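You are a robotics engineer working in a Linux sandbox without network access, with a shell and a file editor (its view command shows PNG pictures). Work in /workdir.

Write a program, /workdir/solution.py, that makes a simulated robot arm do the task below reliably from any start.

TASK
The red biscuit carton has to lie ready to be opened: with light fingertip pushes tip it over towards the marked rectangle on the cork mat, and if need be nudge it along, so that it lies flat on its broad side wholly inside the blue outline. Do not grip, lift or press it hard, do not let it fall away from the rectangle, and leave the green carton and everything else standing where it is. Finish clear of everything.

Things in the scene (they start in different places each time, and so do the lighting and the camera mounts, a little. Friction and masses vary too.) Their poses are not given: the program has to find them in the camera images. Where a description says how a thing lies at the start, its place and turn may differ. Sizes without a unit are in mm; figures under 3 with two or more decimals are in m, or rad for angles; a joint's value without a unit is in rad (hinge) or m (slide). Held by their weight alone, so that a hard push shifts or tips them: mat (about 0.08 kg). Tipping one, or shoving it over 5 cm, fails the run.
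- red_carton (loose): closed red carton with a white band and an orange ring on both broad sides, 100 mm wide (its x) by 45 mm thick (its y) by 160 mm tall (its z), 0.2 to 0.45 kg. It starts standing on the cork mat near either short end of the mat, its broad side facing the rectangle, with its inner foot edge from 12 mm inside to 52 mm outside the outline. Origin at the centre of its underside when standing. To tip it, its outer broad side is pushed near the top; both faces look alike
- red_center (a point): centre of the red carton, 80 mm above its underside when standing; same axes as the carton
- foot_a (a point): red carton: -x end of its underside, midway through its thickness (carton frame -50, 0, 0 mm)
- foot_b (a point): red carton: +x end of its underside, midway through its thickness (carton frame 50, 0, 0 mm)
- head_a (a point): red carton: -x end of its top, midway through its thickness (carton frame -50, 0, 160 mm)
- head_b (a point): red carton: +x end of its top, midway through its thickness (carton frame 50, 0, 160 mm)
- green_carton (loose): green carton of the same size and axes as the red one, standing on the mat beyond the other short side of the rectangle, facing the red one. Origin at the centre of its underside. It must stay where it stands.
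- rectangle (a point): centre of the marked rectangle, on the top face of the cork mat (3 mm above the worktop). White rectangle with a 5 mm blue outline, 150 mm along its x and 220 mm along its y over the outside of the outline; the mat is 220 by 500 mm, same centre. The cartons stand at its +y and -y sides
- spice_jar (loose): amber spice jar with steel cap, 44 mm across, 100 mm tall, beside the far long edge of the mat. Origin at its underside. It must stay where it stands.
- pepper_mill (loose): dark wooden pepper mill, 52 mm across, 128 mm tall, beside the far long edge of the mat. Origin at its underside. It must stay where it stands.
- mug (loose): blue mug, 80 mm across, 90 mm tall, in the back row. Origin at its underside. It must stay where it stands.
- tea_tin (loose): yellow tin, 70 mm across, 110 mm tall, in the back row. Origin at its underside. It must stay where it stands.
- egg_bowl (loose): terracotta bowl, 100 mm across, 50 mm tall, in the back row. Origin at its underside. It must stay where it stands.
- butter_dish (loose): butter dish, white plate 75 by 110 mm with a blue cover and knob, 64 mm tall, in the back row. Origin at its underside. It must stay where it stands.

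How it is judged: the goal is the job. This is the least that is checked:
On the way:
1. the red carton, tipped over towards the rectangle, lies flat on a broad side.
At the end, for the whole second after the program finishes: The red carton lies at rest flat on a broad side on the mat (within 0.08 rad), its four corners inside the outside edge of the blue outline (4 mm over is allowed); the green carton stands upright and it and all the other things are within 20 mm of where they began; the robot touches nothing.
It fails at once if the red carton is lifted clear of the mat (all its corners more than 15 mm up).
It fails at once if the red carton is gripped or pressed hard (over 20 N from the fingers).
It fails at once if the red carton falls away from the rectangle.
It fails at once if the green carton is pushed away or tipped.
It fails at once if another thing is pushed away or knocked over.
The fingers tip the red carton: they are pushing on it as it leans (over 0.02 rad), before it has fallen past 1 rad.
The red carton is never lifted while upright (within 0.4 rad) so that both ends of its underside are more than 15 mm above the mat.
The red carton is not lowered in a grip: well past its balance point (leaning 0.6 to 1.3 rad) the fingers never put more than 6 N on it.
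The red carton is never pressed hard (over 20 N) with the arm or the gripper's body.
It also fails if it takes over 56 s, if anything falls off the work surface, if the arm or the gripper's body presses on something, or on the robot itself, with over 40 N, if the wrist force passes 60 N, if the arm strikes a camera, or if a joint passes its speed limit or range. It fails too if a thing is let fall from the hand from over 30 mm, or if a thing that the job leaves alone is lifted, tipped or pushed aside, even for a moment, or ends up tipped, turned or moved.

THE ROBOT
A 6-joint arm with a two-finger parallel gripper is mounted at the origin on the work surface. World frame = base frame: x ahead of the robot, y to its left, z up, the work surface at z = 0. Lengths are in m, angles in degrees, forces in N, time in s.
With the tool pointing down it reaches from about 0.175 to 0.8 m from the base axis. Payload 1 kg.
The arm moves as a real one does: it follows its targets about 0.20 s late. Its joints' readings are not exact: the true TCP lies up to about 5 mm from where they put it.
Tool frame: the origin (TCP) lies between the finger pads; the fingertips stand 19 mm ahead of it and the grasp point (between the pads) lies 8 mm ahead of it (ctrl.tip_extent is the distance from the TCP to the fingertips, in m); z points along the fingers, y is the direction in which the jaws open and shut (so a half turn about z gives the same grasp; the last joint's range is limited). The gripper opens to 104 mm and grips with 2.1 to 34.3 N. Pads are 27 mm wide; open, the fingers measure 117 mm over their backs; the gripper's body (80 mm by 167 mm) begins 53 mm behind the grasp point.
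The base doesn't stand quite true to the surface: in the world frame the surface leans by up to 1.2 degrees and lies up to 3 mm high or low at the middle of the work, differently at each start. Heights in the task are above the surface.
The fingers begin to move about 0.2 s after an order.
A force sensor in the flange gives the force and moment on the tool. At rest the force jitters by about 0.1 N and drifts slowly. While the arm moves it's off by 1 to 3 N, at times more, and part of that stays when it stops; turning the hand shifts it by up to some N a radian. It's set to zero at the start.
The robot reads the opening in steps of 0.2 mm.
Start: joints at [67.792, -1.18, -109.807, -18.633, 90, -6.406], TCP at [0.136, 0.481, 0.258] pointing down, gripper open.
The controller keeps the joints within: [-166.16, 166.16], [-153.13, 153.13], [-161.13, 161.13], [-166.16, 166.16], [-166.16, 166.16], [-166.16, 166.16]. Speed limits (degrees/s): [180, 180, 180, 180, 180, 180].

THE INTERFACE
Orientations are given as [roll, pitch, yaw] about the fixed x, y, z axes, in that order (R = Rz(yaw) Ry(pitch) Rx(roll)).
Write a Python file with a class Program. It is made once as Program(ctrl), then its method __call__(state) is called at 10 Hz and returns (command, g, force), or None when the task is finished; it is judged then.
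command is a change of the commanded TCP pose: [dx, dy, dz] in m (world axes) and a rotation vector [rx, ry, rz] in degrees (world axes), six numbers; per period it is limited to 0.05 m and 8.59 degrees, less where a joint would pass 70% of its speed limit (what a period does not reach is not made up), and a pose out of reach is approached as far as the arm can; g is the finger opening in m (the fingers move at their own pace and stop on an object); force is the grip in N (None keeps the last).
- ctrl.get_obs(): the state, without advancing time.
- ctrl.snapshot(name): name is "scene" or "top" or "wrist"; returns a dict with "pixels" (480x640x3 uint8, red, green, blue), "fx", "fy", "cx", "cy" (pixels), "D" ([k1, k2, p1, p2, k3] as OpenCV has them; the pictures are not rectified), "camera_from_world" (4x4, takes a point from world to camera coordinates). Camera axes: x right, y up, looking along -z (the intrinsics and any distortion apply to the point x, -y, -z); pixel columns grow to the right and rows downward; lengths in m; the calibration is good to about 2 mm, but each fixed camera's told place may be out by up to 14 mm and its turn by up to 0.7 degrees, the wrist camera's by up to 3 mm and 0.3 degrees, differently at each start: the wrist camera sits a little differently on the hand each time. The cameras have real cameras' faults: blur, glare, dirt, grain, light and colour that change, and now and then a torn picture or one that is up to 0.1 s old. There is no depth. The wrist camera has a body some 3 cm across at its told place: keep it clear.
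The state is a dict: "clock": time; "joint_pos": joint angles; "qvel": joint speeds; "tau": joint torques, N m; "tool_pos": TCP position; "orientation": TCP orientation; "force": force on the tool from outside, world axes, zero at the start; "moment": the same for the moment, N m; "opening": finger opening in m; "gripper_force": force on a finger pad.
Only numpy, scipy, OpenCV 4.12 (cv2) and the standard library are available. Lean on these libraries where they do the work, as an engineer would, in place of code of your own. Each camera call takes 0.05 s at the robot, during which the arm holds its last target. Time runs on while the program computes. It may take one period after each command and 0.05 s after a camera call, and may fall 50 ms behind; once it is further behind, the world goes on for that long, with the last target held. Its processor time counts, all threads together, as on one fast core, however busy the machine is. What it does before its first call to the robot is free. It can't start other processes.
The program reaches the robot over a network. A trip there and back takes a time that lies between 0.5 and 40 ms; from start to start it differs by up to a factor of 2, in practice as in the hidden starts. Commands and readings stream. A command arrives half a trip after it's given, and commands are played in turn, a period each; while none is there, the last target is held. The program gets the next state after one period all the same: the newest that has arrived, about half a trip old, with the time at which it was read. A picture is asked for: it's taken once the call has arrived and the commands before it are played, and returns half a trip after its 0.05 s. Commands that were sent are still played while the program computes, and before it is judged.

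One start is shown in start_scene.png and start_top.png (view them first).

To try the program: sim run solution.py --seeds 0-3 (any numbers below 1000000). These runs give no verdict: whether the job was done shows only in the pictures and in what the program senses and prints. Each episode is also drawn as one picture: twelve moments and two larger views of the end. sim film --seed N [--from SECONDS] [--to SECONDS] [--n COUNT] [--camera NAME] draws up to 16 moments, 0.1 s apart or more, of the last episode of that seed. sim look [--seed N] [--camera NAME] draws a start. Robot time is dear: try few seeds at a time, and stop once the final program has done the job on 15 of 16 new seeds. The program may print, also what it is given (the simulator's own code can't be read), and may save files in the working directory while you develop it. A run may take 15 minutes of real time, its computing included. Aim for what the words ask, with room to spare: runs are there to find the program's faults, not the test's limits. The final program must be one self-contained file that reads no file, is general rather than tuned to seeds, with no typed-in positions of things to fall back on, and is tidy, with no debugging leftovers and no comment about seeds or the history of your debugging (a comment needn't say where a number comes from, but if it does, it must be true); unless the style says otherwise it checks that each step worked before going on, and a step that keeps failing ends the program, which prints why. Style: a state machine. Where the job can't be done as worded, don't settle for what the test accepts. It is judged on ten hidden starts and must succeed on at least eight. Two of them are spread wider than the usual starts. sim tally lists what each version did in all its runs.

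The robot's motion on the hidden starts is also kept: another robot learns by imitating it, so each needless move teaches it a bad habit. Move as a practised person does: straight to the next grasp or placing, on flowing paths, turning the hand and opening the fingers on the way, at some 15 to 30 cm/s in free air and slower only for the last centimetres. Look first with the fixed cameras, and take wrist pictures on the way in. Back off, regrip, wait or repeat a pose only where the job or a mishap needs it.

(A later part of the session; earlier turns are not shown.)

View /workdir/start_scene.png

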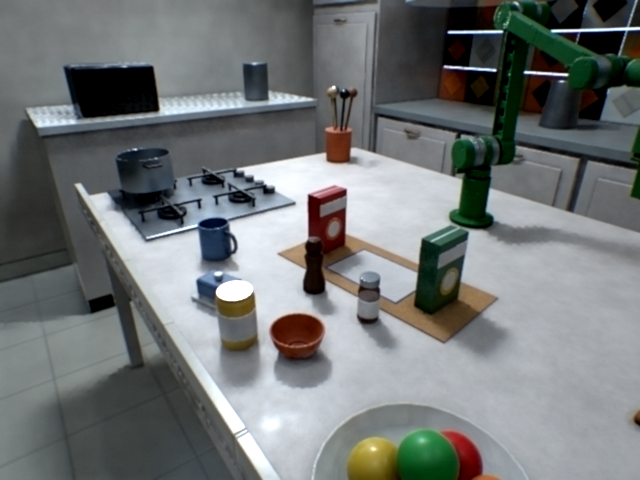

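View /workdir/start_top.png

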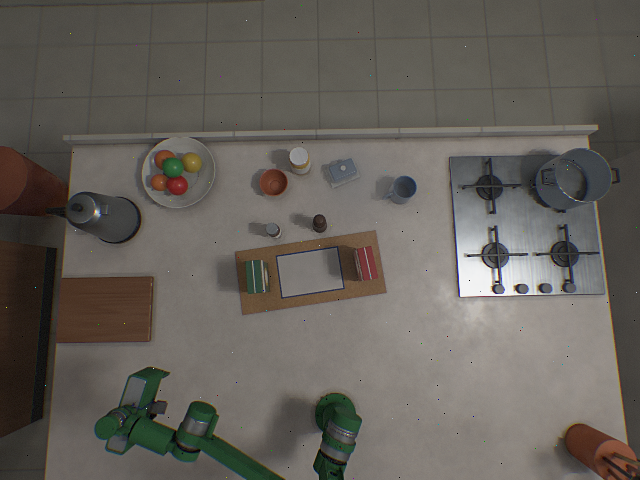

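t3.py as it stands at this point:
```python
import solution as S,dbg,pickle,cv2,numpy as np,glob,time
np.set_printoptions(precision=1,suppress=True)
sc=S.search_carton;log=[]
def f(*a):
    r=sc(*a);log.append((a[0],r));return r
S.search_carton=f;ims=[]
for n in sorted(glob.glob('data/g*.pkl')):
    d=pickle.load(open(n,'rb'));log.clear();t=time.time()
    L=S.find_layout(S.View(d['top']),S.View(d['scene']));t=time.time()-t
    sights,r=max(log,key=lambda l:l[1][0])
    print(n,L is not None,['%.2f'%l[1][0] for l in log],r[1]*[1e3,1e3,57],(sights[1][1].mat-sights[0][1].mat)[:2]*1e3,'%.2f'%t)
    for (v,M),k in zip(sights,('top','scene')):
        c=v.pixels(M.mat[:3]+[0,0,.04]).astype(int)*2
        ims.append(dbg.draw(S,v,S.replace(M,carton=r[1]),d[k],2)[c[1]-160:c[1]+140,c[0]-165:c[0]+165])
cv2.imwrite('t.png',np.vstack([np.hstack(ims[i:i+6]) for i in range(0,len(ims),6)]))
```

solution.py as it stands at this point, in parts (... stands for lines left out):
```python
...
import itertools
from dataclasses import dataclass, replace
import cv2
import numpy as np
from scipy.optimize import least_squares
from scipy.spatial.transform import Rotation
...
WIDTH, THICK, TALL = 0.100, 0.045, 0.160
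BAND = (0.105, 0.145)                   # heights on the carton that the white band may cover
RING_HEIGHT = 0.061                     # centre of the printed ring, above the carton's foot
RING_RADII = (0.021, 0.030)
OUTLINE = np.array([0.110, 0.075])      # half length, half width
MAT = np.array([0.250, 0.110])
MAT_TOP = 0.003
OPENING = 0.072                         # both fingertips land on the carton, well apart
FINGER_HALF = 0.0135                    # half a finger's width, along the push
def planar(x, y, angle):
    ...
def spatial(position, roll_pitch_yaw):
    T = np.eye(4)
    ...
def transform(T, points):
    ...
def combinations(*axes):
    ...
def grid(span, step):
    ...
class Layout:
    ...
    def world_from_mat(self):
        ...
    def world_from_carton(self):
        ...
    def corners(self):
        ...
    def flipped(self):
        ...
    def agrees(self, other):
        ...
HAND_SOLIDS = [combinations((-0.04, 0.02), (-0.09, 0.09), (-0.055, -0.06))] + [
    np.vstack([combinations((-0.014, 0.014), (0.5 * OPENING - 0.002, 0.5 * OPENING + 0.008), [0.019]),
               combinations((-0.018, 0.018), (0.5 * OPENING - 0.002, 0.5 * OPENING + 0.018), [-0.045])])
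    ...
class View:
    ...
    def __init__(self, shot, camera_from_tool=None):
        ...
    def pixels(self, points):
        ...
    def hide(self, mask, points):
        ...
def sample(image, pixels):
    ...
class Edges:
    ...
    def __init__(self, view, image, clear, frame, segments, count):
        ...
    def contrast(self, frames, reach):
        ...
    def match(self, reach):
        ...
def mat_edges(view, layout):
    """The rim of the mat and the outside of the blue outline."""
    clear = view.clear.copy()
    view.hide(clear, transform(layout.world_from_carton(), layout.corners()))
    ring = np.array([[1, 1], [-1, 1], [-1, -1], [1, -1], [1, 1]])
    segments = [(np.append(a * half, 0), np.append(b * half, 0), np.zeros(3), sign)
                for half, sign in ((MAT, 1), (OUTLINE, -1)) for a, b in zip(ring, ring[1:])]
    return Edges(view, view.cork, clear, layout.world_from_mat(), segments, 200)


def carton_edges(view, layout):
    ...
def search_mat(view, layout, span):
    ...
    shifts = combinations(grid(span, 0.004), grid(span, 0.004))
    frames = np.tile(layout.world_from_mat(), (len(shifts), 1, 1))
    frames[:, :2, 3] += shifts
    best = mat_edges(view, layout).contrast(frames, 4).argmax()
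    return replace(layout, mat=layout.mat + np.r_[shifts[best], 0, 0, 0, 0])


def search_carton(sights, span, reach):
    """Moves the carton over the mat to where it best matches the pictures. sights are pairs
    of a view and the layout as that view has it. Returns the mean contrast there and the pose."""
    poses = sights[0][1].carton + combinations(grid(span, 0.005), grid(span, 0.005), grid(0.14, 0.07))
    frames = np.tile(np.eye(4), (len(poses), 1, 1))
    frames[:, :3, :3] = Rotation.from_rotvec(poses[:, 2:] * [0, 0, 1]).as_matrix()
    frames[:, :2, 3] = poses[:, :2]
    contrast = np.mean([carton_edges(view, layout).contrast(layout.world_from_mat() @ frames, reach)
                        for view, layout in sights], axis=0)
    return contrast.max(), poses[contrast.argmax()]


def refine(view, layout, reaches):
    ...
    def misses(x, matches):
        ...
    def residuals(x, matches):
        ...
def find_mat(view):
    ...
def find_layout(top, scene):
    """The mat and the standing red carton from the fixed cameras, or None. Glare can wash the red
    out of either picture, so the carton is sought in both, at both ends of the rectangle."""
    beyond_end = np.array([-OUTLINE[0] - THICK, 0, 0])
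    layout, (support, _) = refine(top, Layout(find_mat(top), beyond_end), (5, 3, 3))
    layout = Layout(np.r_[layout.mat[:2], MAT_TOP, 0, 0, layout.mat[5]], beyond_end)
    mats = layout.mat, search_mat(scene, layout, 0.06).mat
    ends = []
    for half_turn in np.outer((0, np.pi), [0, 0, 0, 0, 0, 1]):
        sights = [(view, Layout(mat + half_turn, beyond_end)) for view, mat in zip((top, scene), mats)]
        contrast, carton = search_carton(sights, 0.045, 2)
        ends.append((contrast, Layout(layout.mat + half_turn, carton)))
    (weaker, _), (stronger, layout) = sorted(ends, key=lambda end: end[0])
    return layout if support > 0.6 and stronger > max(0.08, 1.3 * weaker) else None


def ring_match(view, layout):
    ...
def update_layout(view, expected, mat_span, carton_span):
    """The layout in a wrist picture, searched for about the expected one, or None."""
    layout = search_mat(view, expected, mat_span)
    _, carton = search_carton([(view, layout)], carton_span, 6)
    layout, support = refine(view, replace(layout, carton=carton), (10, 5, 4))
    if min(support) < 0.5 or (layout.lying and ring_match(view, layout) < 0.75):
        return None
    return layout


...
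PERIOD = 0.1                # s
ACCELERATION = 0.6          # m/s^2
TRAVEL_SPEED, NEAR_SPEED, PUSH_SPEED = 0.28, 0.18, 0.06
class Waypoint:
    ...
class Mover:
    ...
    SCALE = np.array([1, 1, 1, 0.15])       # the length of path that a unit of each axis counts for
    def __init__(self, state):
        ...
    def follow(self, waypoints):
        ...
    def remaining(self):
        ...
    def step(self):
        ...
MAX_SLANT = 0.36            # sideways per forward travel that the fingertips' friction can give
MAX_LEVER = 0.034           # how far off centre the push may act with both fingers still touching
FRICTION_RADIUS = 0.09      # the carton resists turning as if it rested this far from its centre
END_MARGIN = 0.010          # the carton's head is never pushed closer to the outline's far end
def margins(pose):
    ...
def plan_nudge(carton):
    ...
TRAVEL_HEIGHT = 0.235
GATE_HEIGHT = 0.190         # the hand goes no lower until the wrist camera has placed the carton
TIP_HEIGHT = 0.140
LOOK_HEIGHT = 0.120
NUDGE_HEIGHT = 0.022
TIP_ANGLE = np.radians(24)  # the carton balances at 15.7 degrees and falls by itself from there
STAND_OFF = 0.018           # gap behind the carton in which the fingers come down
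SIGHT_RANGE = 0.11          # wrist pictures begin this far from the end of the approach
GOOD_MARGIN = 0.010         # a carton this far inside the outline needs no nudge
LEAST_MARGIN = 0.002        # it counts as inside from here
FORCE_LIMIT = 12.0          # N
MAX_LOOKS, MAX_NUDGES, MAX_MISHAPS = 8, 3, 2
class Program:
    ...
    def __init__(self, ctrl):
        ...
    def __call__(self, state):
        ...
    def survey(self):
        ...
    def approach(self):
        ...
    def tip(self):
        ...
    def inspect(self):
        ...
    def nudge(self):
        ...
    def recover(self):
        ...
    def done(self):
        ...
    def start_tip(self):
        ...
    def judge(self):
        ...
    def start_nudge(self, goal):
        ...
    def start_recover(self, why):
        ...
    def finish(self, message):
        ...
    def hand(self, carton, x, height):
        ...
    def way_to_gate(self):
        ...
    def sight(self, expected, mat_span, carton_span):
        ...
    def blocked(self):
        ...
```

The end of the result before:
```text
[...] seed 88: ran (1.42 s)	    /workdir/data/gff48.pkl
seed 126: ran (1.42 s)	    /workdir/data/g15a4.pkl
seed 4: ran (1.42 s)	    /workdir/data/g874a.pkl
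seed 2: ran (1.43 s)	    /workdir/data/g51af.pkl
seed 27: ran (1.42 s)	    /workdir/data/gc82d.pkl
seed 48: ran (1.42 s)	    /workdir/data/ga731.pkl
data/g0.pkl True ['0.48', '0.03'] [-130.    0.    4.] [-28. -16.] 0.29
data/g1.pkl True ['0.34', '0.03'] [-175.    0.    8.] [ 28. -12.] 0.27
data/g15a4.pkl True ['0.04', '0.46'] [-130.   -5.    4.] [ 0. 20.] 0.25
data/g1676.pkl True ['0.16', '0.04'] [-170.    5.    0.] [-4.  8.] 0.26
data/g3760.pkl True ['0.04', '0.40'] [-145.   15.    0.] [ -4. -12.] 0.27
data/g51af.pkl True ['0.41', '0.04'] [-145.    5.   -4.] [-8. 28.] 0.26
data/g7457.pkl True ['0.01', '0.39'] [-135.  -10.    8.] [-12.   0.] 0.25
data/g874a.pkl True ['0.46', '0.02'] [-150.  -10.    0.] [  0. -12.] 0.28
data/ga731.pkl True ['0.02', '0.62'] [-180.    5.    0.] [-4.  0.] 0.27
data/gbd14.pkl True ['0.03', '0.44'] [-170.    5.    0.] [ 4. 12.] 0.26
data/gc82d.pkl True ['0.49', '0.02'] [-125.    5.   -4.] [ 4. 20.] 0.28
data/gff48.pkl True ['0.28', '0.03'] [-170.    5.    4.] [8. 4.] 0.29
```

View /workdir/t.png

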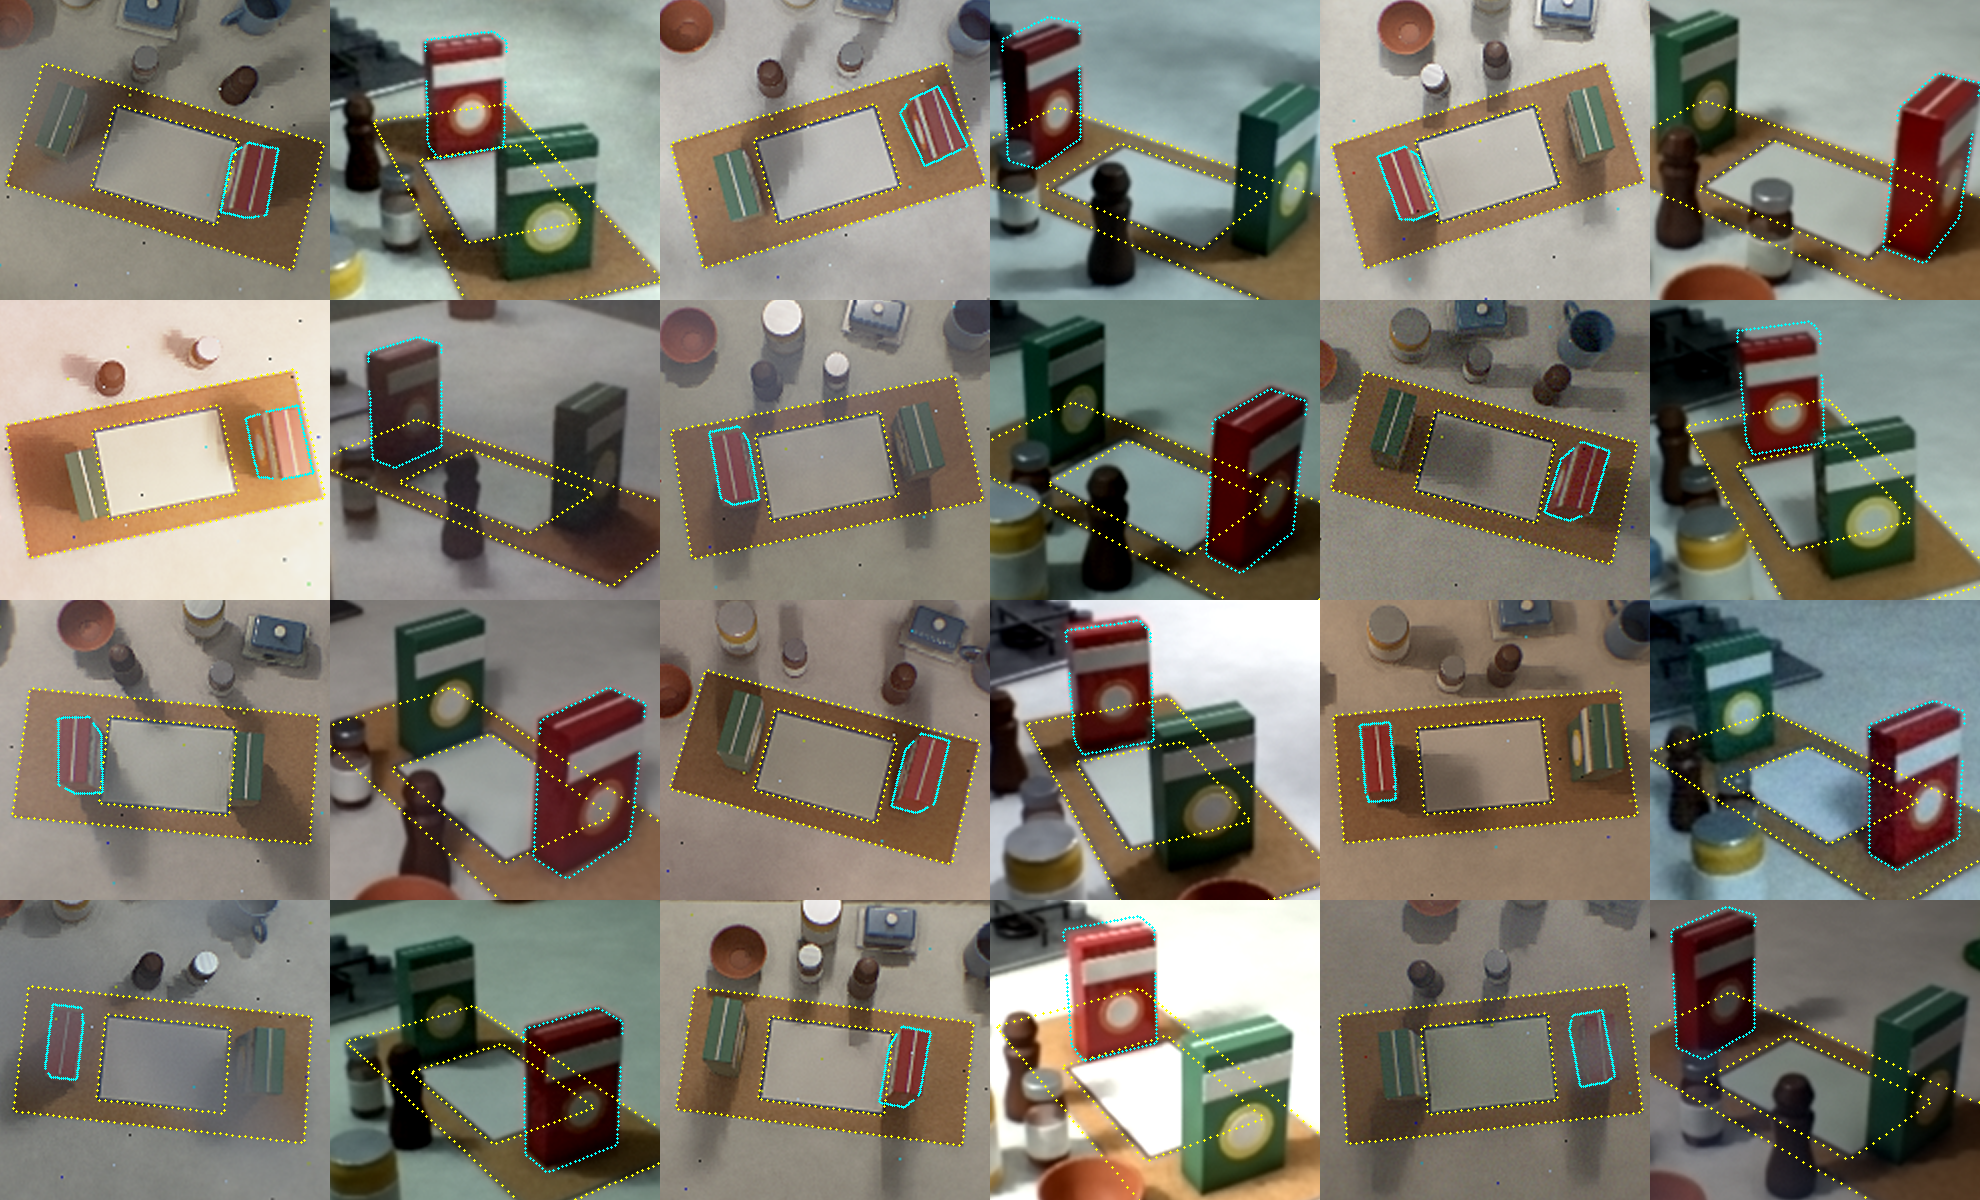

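```bash
cd /workdir; python3 - <<'E'
s=open('solution.py').read()
s=s.replace("def search_carton(sights, span, reach):","def search_carton(sights, span, turn, reach):").replace("grid(0.14, 0.07))","grid(turn, 0.07))")
s=s.replace("search_carton(sights, 0.045, 2)","search_carton(sights, span=0.045, turn=0, reach=2)").replace("carton_span, 6)","carton_span, turn=0.14, reach=6)")
s=s.replace("max(0.08, 1.3 * weaker)","max(0.06, 1.5 * weaker)").replace("segments, 200)","segments, 260)")
open('solution.py','w').write(s)
E
python3 t3.py; sim run solution.py --seeds 1001,2000-2007 | grep -v drawn
```

```text
seed 1001: ran (11.47 s, 0.2 s of it while the program computed)
  peaks (forces smoothed over 0.04 s; joint_speed as a share of its limit): {'wrist_N': 1.23, 'joint_speed': 0.33}
  printed:
    The carton lies at (-72, 2) mm from the centre, turned -2.6 degrees; margin -44 mm.
    The carton lies at (-1, -0) mm from the centre, turned -0.3 degrees; margin 24 mm.
    Done: the carton lies inside the outline.
seed 2000: ran (9.38 s, 0.22 s of it while the program computed)
  peaks (forces smoothed over 0.04 s; joint_speed as a share of its limit): {'wrist_N': 2.39, 'joint_speed': 0.24}
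  printed:
    The carton lies at (-39, 3) mm from the centre, turned -0.5 degrees; margin -10 mm.
    The carton lies at (-1, -1) mm from the centre, turned -0.6 degrees; margin 24 mm.
    Done: the carton lies inside the outline.
seed 2001: ran (10.85 s, 0.23 s of it while the program computed)
  peaks (forces smoothed over 0.04 s; joint_speed as a share of its limit): {'wrist_N': 1.46, 'joint_speed': 0.3}
  printed:
    The carton lies at (-43, 9) mm from the centre, turned 1.2 degrees; margin -14 mm.
    The carton lies at (-0, 1) mm from the centre, turned 0.2 degrees; margin 23 mm.
    Done: the carton lies inside the outline.
seed 2002: ran (10.97 s, 0.24 s of it while the program computed)
  peaks (forces smoothed over 0.04 s; joint_speed as a share of its limit): {'wrist_N': 1.67, 'joint_speed': 0.28}
  printed:
    The carton lies at (-60, -13) mm from the centre, turned -1.0 degrees; margin -31 mm.
    The carton lies at (2, -1) mm from the centre, turned -0.5 degrees; margin 23 mm.
    Done: the carton lies inside the outline.
seed 2003: ran (9.29 s, 0.23 s of it while the program computed)
  peaks (forces smoothed over 0.04 s; joint_speed as a share of its limit): {'wrist_N': 1.44, 'joint_speed': 0.32}
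  printed:
    The carton lies at (-26, 7) mm from the centre, turned -2.6 degrees; margin 2 mm.
    The carton lies at (0, 1) mm from the centre, turned -0.3 degrees; margin 24 mm.
    Done: the carton lies inside the outline.
seed 2004: ran (10.83 s, 0.19 s of it while the program computed)
  peaks (forces smoothed over 0.04 s; joint_speed as a share of its limit): {'wrist_N': 2.13, 'joint_speed': 0.29}
  printed:
    The carton lies at (-54, 6) mm from the centre, turned -0.2 degrees; margin -24 mm.
    The carton lies at (2, 1) mm from the centre, turned 0.4 degrees; margin 23 mm.
    Done: the carton lies inside the outline.
seed 2005: ran (9.35 s, 0.23 s of it while the program computed)
  peaks (forces smoothed over 0.04 s; joint_speed as a share of its limit): {'wrist_N': 1.78, 'joint_speed': 0.32}
  printed:
    The carton lies at (-55, -9) mm from the centre, turned 1.6 degrees; margin -27 mm.
    The carton lies at (-6, -3) mm from the centre, turned 0.6 degrees; margin 21 mm.
    Done: the carton lies inside the outline.
seed 2006: ran (9.89 s, 0.21 s of it while the program computed)
  peaks (forces smoothed over 0.04 s; joint_speed as a share of its limit): {'wrist_N': 1.58, 'joint_speed': 0.21}
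  printed:
    The carton lies at (-82, -5) mm from the centre, turned -0.1 degrees; margin -52 mm.
    The carton lies at (-1, -0) mm from the centre, turned -0.0 degrees; margin 25 mm.
    Done: the carton lies inside the outline.
seed 2007: ran (9.46 s, 0.21 s of it while the program computed)
  peaks (forces smoothed over 0.04 s; joint_speed as a share of its limit): {'wrist_N': 1.75, 'joint_speed': 0.26}
  printed:
    The carton lies at (-59, -8) mm from the centre, turned -2.6 degrees; margin -31 mm.
    The carton lies at (-3, -1) mm from the centre, turned -0.2 degrees; margin 24 mm.
    Done: the carton lies inside the outline.
9 run
Traceback (most recent call last):
  File "/workdir/t3.py", line 9, in <module>
    L=S.find_layout(S.View(d['top']),S.View(d['scene']));t=time.time()-t
  File "/workdir/solution.py", line 274, in find_layout
    contrast, carton = search_carton(sights, span=0.045, turn=0, reach=2)
                       ~~~~~~~~~~~~~^^^^^^^^^^^^^^^^^^^^^^^^^^^^^^^^^^^^^
TypeError: f() got an unexpected keyword argument 'span'
```

```bash
cd /workdir; sed -n 1,30p solution.py; sed -n 185,310p solution.py; python3 -m pyflakes solution.py 2>&1 | head; sim run solution.py --seeds 2008-2015 | grep -v drawn; sim tally
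python3 - <<'E'
import cv2,glob,numpy as np
ims=[]
for s in range(2000,2016):
    im=cv2.imread(glob.glob(f'pics/film_*_{s}.png')[0])
    a=cv2.resize(im[675:1125,100:500],(240,270),interpolation=cv2.INTER_AREA);b=cv2.resize(im[790:1000,800:1020],(283,270),interpolation=cv2.INTER_CUBIC)
    x=np.hstack([a,b]);cv2.putText(x,str(s),(250,260),0,.6,(0,255,255),2);ims.append(x)
cv2.imwrite('t.png',np.vstack([np.hstack(ims[i:i+4]) for i in range(0,16,4)]))
E
```

View /workdir/t.png

```text
"""Tips the red carton on to the marked rectangle and nudges it inside the outline.

The fixed cameras give a first layout of mat and carton; wrist pictures taken on the way
correct it. Both pushes are made with the two fingertips side by side, so that the carton
stays square to the hand and can be steered while it slides.

    survey -> approach -> tip -> inspect -> nudge -> inspect -> done
    a mishap leads to recover, which looks again from above and goes on from there
"""
import itertools
from dataclasses import dataclass, replace

import cv2
import numpy as np
from scipy.optimize import least_squares
from scipy.spatial.transform import Rotation

cv2.setNumThreads(1)

# Lengths are in m and angles in rad.
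WIDTH, THICK, TALL = 0.100, 0.045, 0.160
BAND = (0.105, 0.145)                   # heights on the carton that the white band may cover
RING_HEIGHT = 0.061                     # centre of the printed ring, above the carton's foot
RING_RADII = (0.021, 0.030)
OUTLINE = np.array([0.110, 0.075])      # half length, half width
MAT = np.array([0.250, 0.110])
MAT_TOP = 0.003

OPENING = 0.072                         # both fingertips land on the carton, well apart
FINGER_HALF = 0.0135                    # half a finger's width, along the push


def carton_edges(view, layout):
    """The red part of the carton's silhouette."""
    frame, corners = layout.world_from_carton(), layout.corners()
    hull = cv2.convexHull(view.pixels(transform(frame, corners)).astype(np.float32), returnPoints=False)[:, 0]
    segments = [(corners[i], corners[j], corners.mean(0), 1) for i, j in zip(hull, np.roll(hull, 1))]
    edges = Edges(view, view.red, view.clear, frame, segments, 100)
    height = edges.points[:, 0] + TALL / 2 if layout.lying else edges.points[:, 2]
    red = (height < BAND[0]) | (height > BAND[1])
    edges.points, edges.normals = edges.points[red], edges.normals[red]
    return edges


def search_mat(view, layout, span):
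    """Shifts the layout over the worktop to where the mat best matches the picture."""
    shifts = combinations(grid(span, 0.004), grid(span, 0.004))
    frames = np.tile(layout.world_from_mat(), (len(shifts), 1, 1))
    frames[:, :2, 3] += shifts
    best = mat_edges(view, layout).contrast(frames, 4).argmax()
    return replace(layout, mat=layout.mat + np.r_[shifts[best], 0, 0, 0, 0])


def search_carton(sights, span, turn, reach):
    """Moves the carton over the mat to where it best matches the pictures. sights are pairs
    of a view and the layout as that view has it. Returns the mean contrast there and the pose."""
    poses = sights[0][1].carton + combinations(grid(span, 0.005), grid(span, 0.005), grid(turn, 0.07))
    frames = np.tile(np.eye(4), (len(poses), 1, 1))
    frames[:, :3, :3] = Rotation.from_rotvec(poses[:, 2:] * [0, 0, 1]).as_matrix()
    frames[:, :2, 3] = poses[:, :2]
    contrast = np.mean([carton_edges(view, layout).contrast(layout.world_from_mat() @ frames, reach)
                        for view, layout in sights], axis=0)
    return contrast.max(), poses[contrast.argmax()]


def refine(view, layout, reaches):
    """Fits mat and carton to the picture's edges. Returns the layout and, for mat and carton,
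    the share of the visible edges that bear it out."""
    x = np.r_[layout.mat, layout.carton]
    prior = np.r_[x[:2], MAT_TOP, 0, 0, x[5:]]
    spread = np.array([0.02, 0.02, 0.004, 0.01, 0.01, 0.05, 0.02, 0.02, 0.2])

    def misses(x, matches):
        mat = spatial(x[:3], x[3:6])
        return [(view.pixels(transform(frame, points)) * normals).sum(1) - seen
                for frame, (points, normals, seen, _) in zip((mat, mat @ planar(*x[6:])), matches)]

    def residuals(x, matches):
        miss = np.concatenate(misses(x, matches))
        return np.r_[0.5 * np.sign(miss) * np.sqrt(np.log1p(miss ** 2)), (x - prior) / spread]

    for reach in reaches:
        matches = mat_edges(view, layout).match(reach), carton_edges(view, layout).match(reach)
        x = least_squares(residuals, x, x_scale=spread, args=(matches,), max_nfev=6, ftol=1e-2).x
        layout = replace(layout, mat=x[:6], carton=x[6:])
    return layout, [(np.abs(miss) < 2.5).sum() / max(in_view, 50)
                    for miss, (_, _, _, in_view) in zip(misses(x, matches), matches)]


def find_mat(view):
    """Searches the worktop ahead of the robot for a cork mat with a pale rectangle on it."""
    step = 0.006
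    cells = np.stack(np.meshgrid(np.arange(0, 1.0, step), grid(0.66, step), [MAT_TOP]), axis=-1)[:, :, 0]
    cork = sample(np.maximum(view.cork, 0), view.pixels(cells))
    window = np.stack(np.meshgrid(grid(0.3, step), grid(0.3, step)), axis=-1)
    candidates = []
    for yaw in np.radians(np.arange(0, 180, 4)):
        local = np.abs(window @ planar(0, 0, yaw)[:2, :2])
        contrasts = []
        for half, sign in ((MAT, 1), (OUTLINE, -1)):
            outside = np.maximum(local[..., 0] - half[0], local[..., 1] - half[1])
            within, beyond = np.abs(outside + 0.01) < 0.008, np.abs(outside - 0.01) < 0.008
            template = (sign * (within / within.sum() - beyond / beyond.sum())).astype(np.float32)
            contrasts.append(cv2.filter2D(cork, -1, template, borderType=cv2.BORDER_CONSTANT))
        _, score, _, (col, row) = cv2.minMaxLoc(np.prod(np.maximum(contrasts, 0), axis=0))
        candidates.append((score, *cells[row, col], 0, 0, yaw))
    return np.array(max(candidates)[1:])


def find_layout(top, scene):
    """The mat and the standing red carton from the fixed cameras, or None. Glare can wash the red
    out of either picture, so the carton is sought in both, at both ends of the rectangle."""
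    beyond_end = np.array([-OUTLINE[0] - THICK, 0, 0])
    layout, (support, _) = refine(top, Layout(find_mat(top), beyond_end), (5, 3, 3))
    layout = Layout(np.r_[layout.mat[:2], MAT_TOP, 0, 0, layout.mat[5]], beyond_end)
    mats = layout.mat, search_mat(scene, layout, 0.06).mat
    ends = []
    for half_turn in np.outer((0, np.pi), [0, 0, 0, 0, 0, 1]):
        sights = [(view, Layout(mat + half_turn, beyond_end)) for view, mat in zip((top, scene), mats)]
        contrast, carton = search_carton(sights, span=0.045, turn=0, reach=2)
        ends.append((contrast, Layout(layout.mat + half_turn, carton)))
    (weaker, _), (stronger, layout) = sorted(ends, key=lambda end: end[0])
    return layout if support > 0.6 and stronger > max(0.06, 1.5 * weaker) else None


def ring_match(view, layout):
    """The share of the ring, on a flat-lying carton's upper face, that is seen with white inside it
    and red outside. The silhouette alone does not tell a lying carton from a leaning or standing one."""
    angles = np.radians(np.arange(0, 360, 10))
    spokes = np.c_[np.cos(angles), np.sin(angles), np.zeros_like(angles)]
    spots = np.array([(RING_RADII[0] - 0.004) * spokes, (RING_RADII[1] + 0.004) * spokes])
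    p = view.pixels(transform(layout.world_from_carton(), spots + [RING_HEIGHT - TALL / 2, 0, THICK]))
    (inside, outside), visible = sample(view.red, p), sample(view.clear, p).min(0) > 0.9
    return (visible & (outside > 3 * inside + 0.05)).sum() / max(visible.sum(), len(angles) / 2)


def update_layout(view, expected, mat_span, carton_span):
    """The layout in a wrist picture, searched for about the expected one, or None."""
    layout = search_mat(view, expected, mat_span)
    _, carton = search_carton([(view, layout)], carton_span, turn=0.14, reach=6)
    layout, support = refine(view, replace(layout, carton=carton), (10, 5, 4))
    if min(support) < 0.5 or (layout.lying and ring_match(view, layout) < 0.75):
        return None
    return layout


# ---------------------------------------------------------------- motion

PERIOD = 0.1                # s
ACCELERATION = 0.6          # m/s^2
TRAVEL_SPEED, NEAR_SPEED, PUSH_SPEED = 0.28, 0.18, 0.06


@dataclass
class Waypoint:
    pose: np.ndarray        # x, y, z, yaw of the TCP, the tool pointing down
seed 2008: ran (11.3 s, 0.21 s of it while the program computed)
  peaks (forces smoothed over 0.04 s; joint_speed as a share of its limit): {'wrist_N': 2.92, 'joint_speed': 0.26}
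  printed:
    The carton lies at (-48, 15) mm from the centre, turned 3.1 degrees; margin -21 mm.
    The carton lies at (4, 2) mm from the centre, turned -0.1 degrees; margin 22 mm.
    Done: the carton lies inside the outline.
seed 2009: ran (11.14 s, 0.24 s of it while the program computed)
  peaks (forces smoothed over 0.04 s; joint_speed as a share of its limit): {'wrist_N': 2.4, 'joint_speed': 0.3}
  printed:
    The carton lies at (-75, -9) mm from the centre, turned -0.6 degrees; margin -46 mm.
    The carton lies at (-0, -0) mm from the centre, turned 0.2 degrees; margin 25 mm.
    Done: the carton lies inside the outline.
seed 2010: ran (9.89 s, 0.23 s of it while the program computed)
  peaks (forces smoothed over 0.04 s; joint_speed as a share of its limit): {'wrist_N': 1.32, 'joint_speed': 0.19}
  printed:
    The carton lies at (-48, 11) mm from the centre, turned 1.3 degrees; margin -19 mm.
    The carton lies at (-1, 3) mm from the centre, turned 0.3 degrees; margin 22 mm.
    Done: the carton lies inside the outline.
seed 2011: ran (9.87 s, 0.22 s of it while the program computed)
  peaks (forces smoothed over 0.04 s; joint_speed as a share of its limit): {'wrist_N': 1.21, 'joint_speed': 0.2}
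  printed:
    The carton lies at (-42, 10) mm from the centre, turned 2.0 degrees; margin -14 mm.
    The carton lies at (-5, 2) mm from the centre, turned -0.0 degrees; margin 23 mm.
    Done: the carton lies inside the outline.
seed 2012: ran (10.77 s, 0.21 s of it while the program computed)
  peaks (forces smoothed over 0.04 s; joint_speed as a share of its limit): {'wrist_N': 1.42, 'joint_speed': 0.27}
  printed:
    The carton lies at (-38, 6) mm from the centre, turned -1.0 degrees; margin -9 mm.
    The carton lies at (3, 2) mm from the centre, turned -0.2 degrees; margin 23 mm.
    Done: the carton lies inside the outline.
seed 2013: ran (10.79 s, 0.23 s of it while the program computed)
  peaks (forces smoothed over 0.04 s; joint_speed as a share of its limit): {'wrist_N': 2.02, 'joint_speed': 0.29}
  printed:
    The carton lies at (-55, -4) mm from the centre, turned 3.5 degrees; margin -27 mm.
    The carton lies at (-0, 1) mm from the centre, turned 0.3 degrees; margin 24 mm.
    Done: the carton lies inside the outline.
seed 2014: ran (10.22 s, 0.22 s of it while the program computed)
  peaks (forces smoothed over 0.04 s; joint_speed as a share of its limit): {'wrist_N': 1.47, 'joint_speed': 0.22}
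  printed:
    The carton lies at (-83, 7) mm from the centre, turned 1.9 degrees; margin -55 mm.
    The carton lies at (-4, 3) mm from the centre, turned 0.1 degrees; margin 22 mm.
    Done: the carton lies inside the outline.
seed 2015: ran (12.81 s, 0.36 s of it while the program computed)
  peaks (forces smoothed over 0.04 s; joint_speed as a share of its limit): {'wrist_N': 3.57, 'joint_speed': 0.32}
  printed:
    The carton lies at (-28, 1) mm from the centre, turned 3.9 degrees; margin -1 mm.
    Looking again: the carton is not lying where it was expected.
    Failed: the carton cannot be found again.
8 run
version 1, grab.py: 2 runs, on seeds 0-1; peak wrist force 0 N, highest fall 0 mm, largest shift of a thing to be left alone 0 mm
version 2, dev.py: 2 runs, on seeds 0,5; peak wrist force 3 N, highest fall 2 mm, largest shift of a thing to be left alone 0 mm
version 3, dev.py: 4 runs, on seeds 22,35,39,41; peak wrist force 2 N, highest fall 1 mm, largest shift of a thing to be left alone 0 mm
version 4, dev.py: 2 runs, on seeds 29-30; peak wrist force 36 N, highest fall 1 mm, largest shift of a thing to be left alone 0 mm
version 5, dev.py: 1 runs, on seeds 30; peak wrist force 2 N, highest fall 1 mm, largest shift of a thing to be left alone 0 mm
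version 6, solution.py: 8 runs, on seeds 1000-1007; peak wrist force 4 N, highest fall 2 mm, largest shift of a thing to be left alone 0 mm
version 7, dev.py: 1 runs, on seeds 1001; peak wrist force 2 N, highest fall 0 mm, largest shift of a thing to be left alone 0 mm
version 8, grab.py: 10 runs, on seeds 2,4,27,39,41,48,59,88,126,1001; peak wrist force 0 N, highest fall 0 mm, largest shift of a thing to be left alone 0 mm
version 9, solution.py as it stands: 17 runs, on seeds 1001,2000-2015; peak wrist force 4 N, highest fall 2 mm, largest shift of a thing to be left alone 0 mm
```

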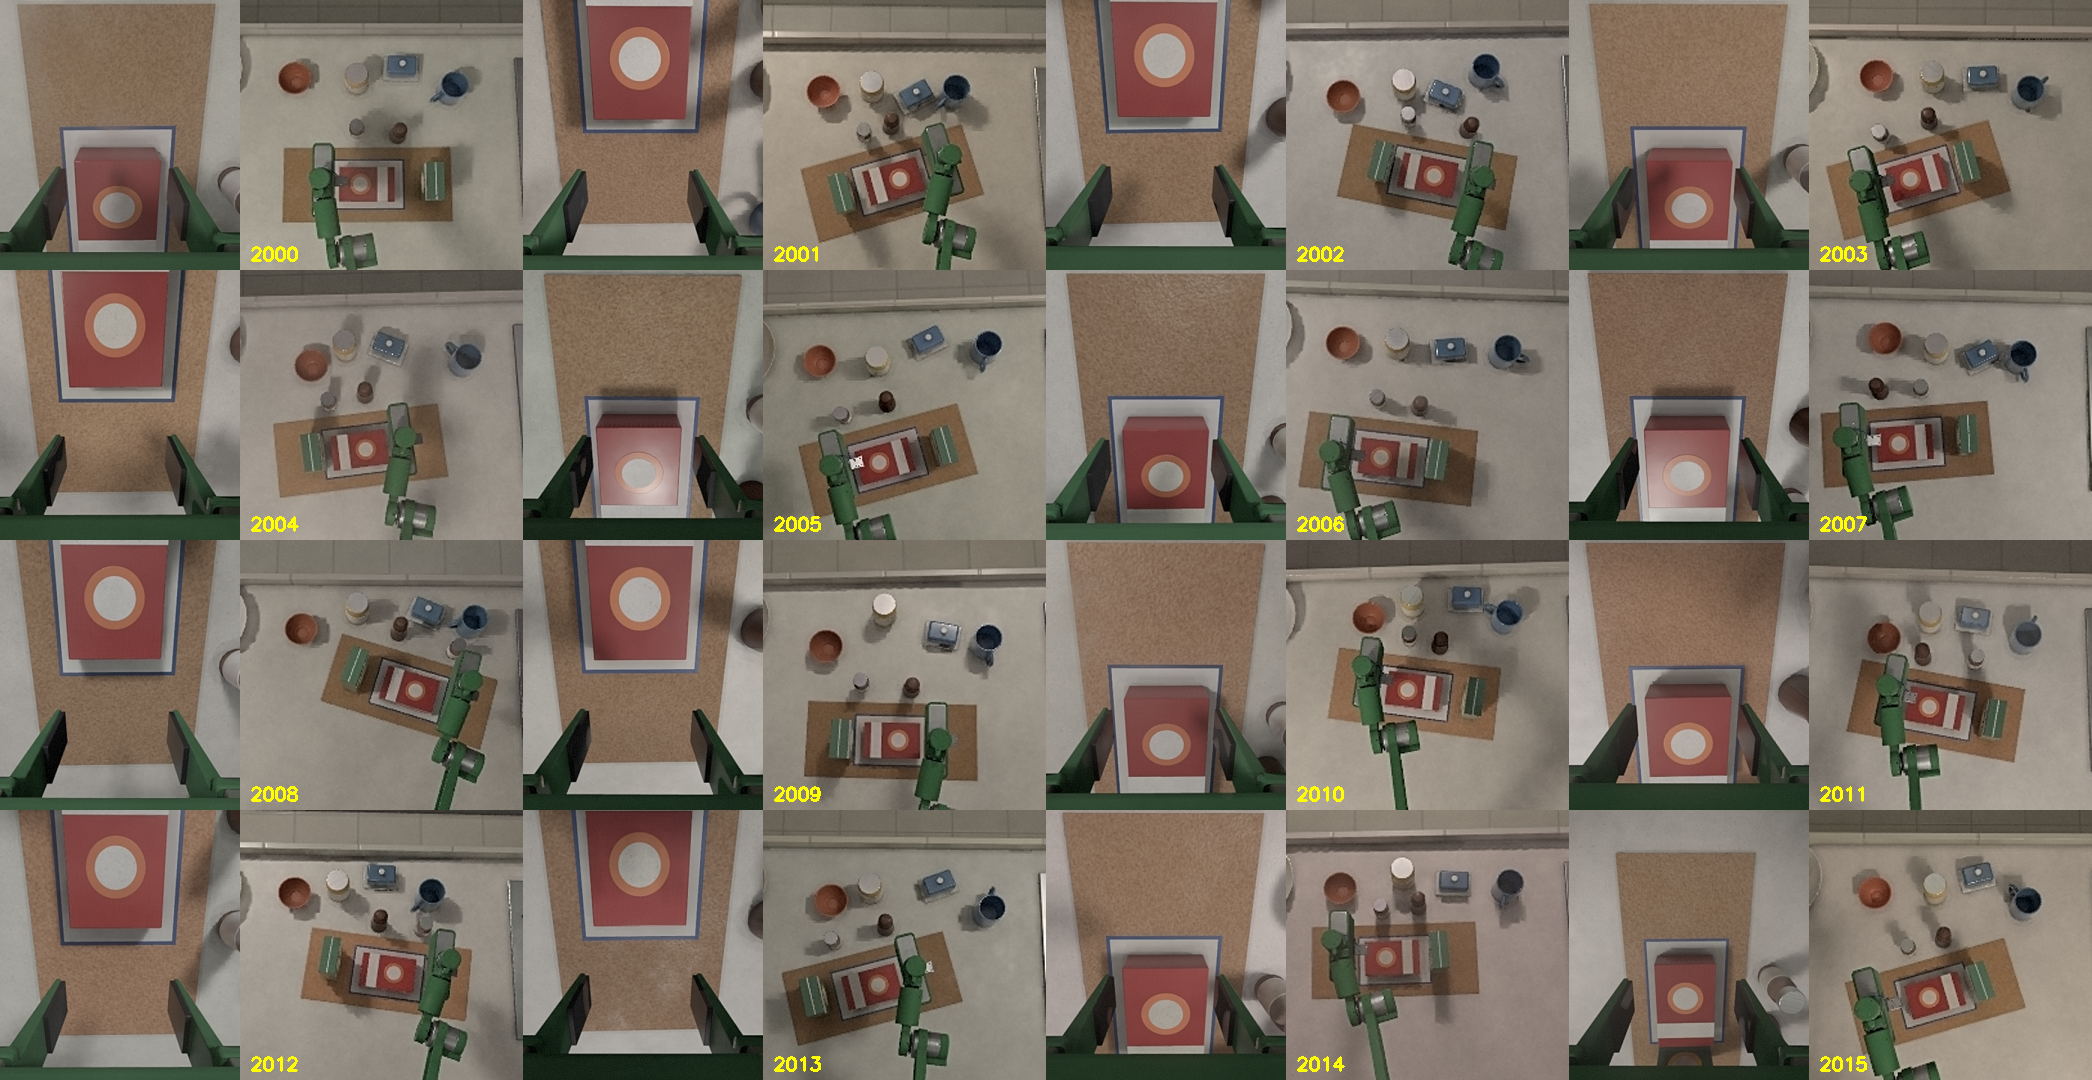

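```bash
cd /workdir; f=$(sim film --seed 2015 --from 5 --to 12.5 --n 8 --camera wrist | grep -o '/workdir.*png'); cp $f t.png; f=$(sim look --seed 2015 --camera wrist | awk '{print $2}'); cp $f s.png
```

View /workdir/t.png

View /workdir/s.png

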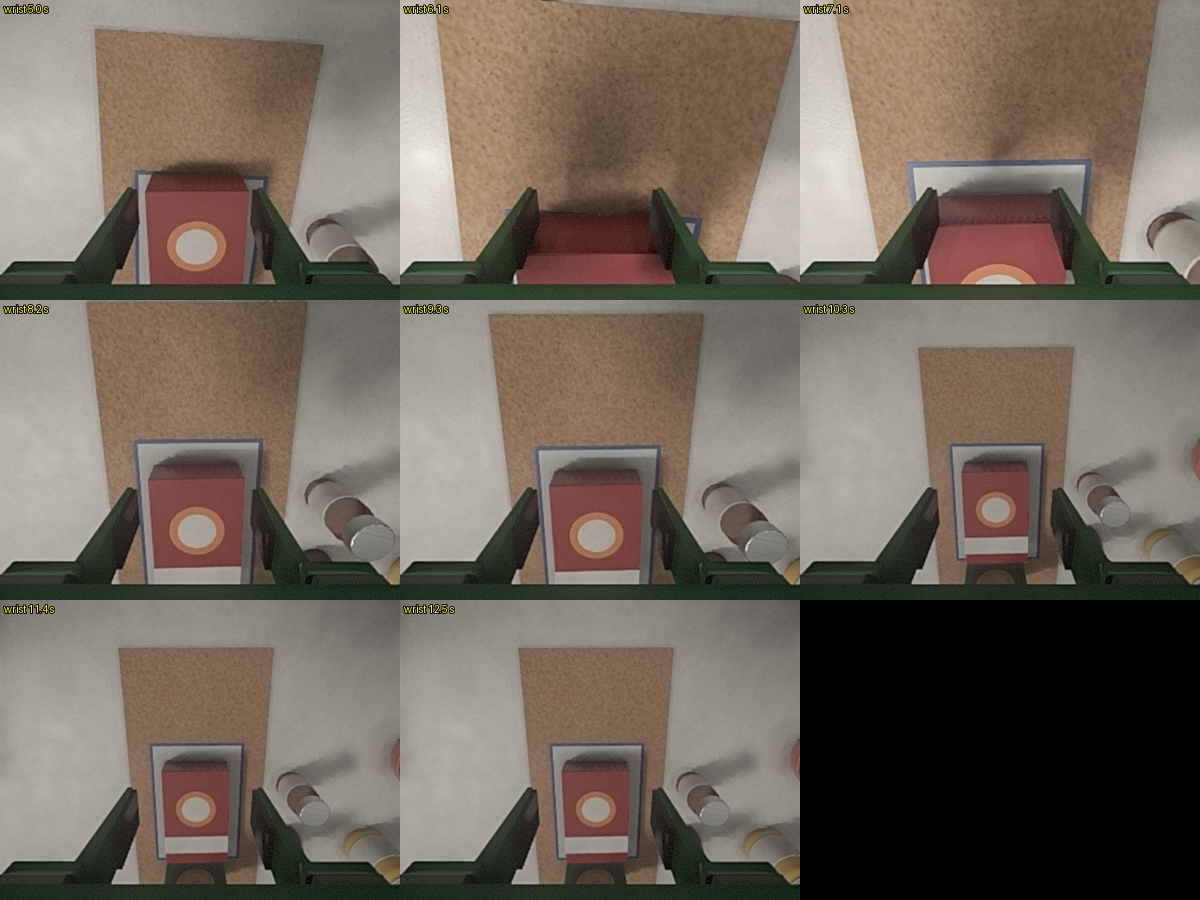

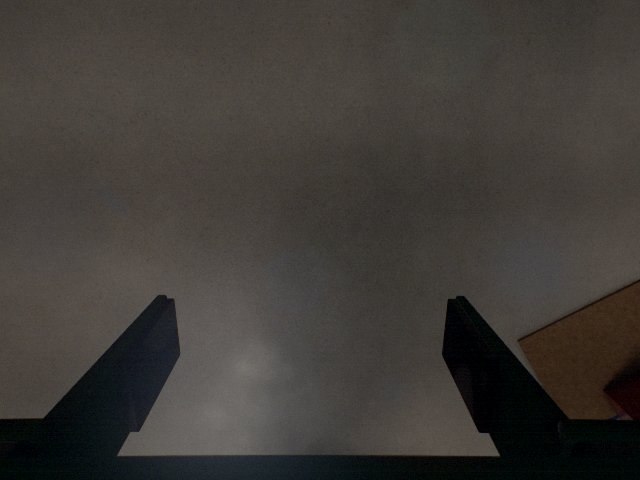

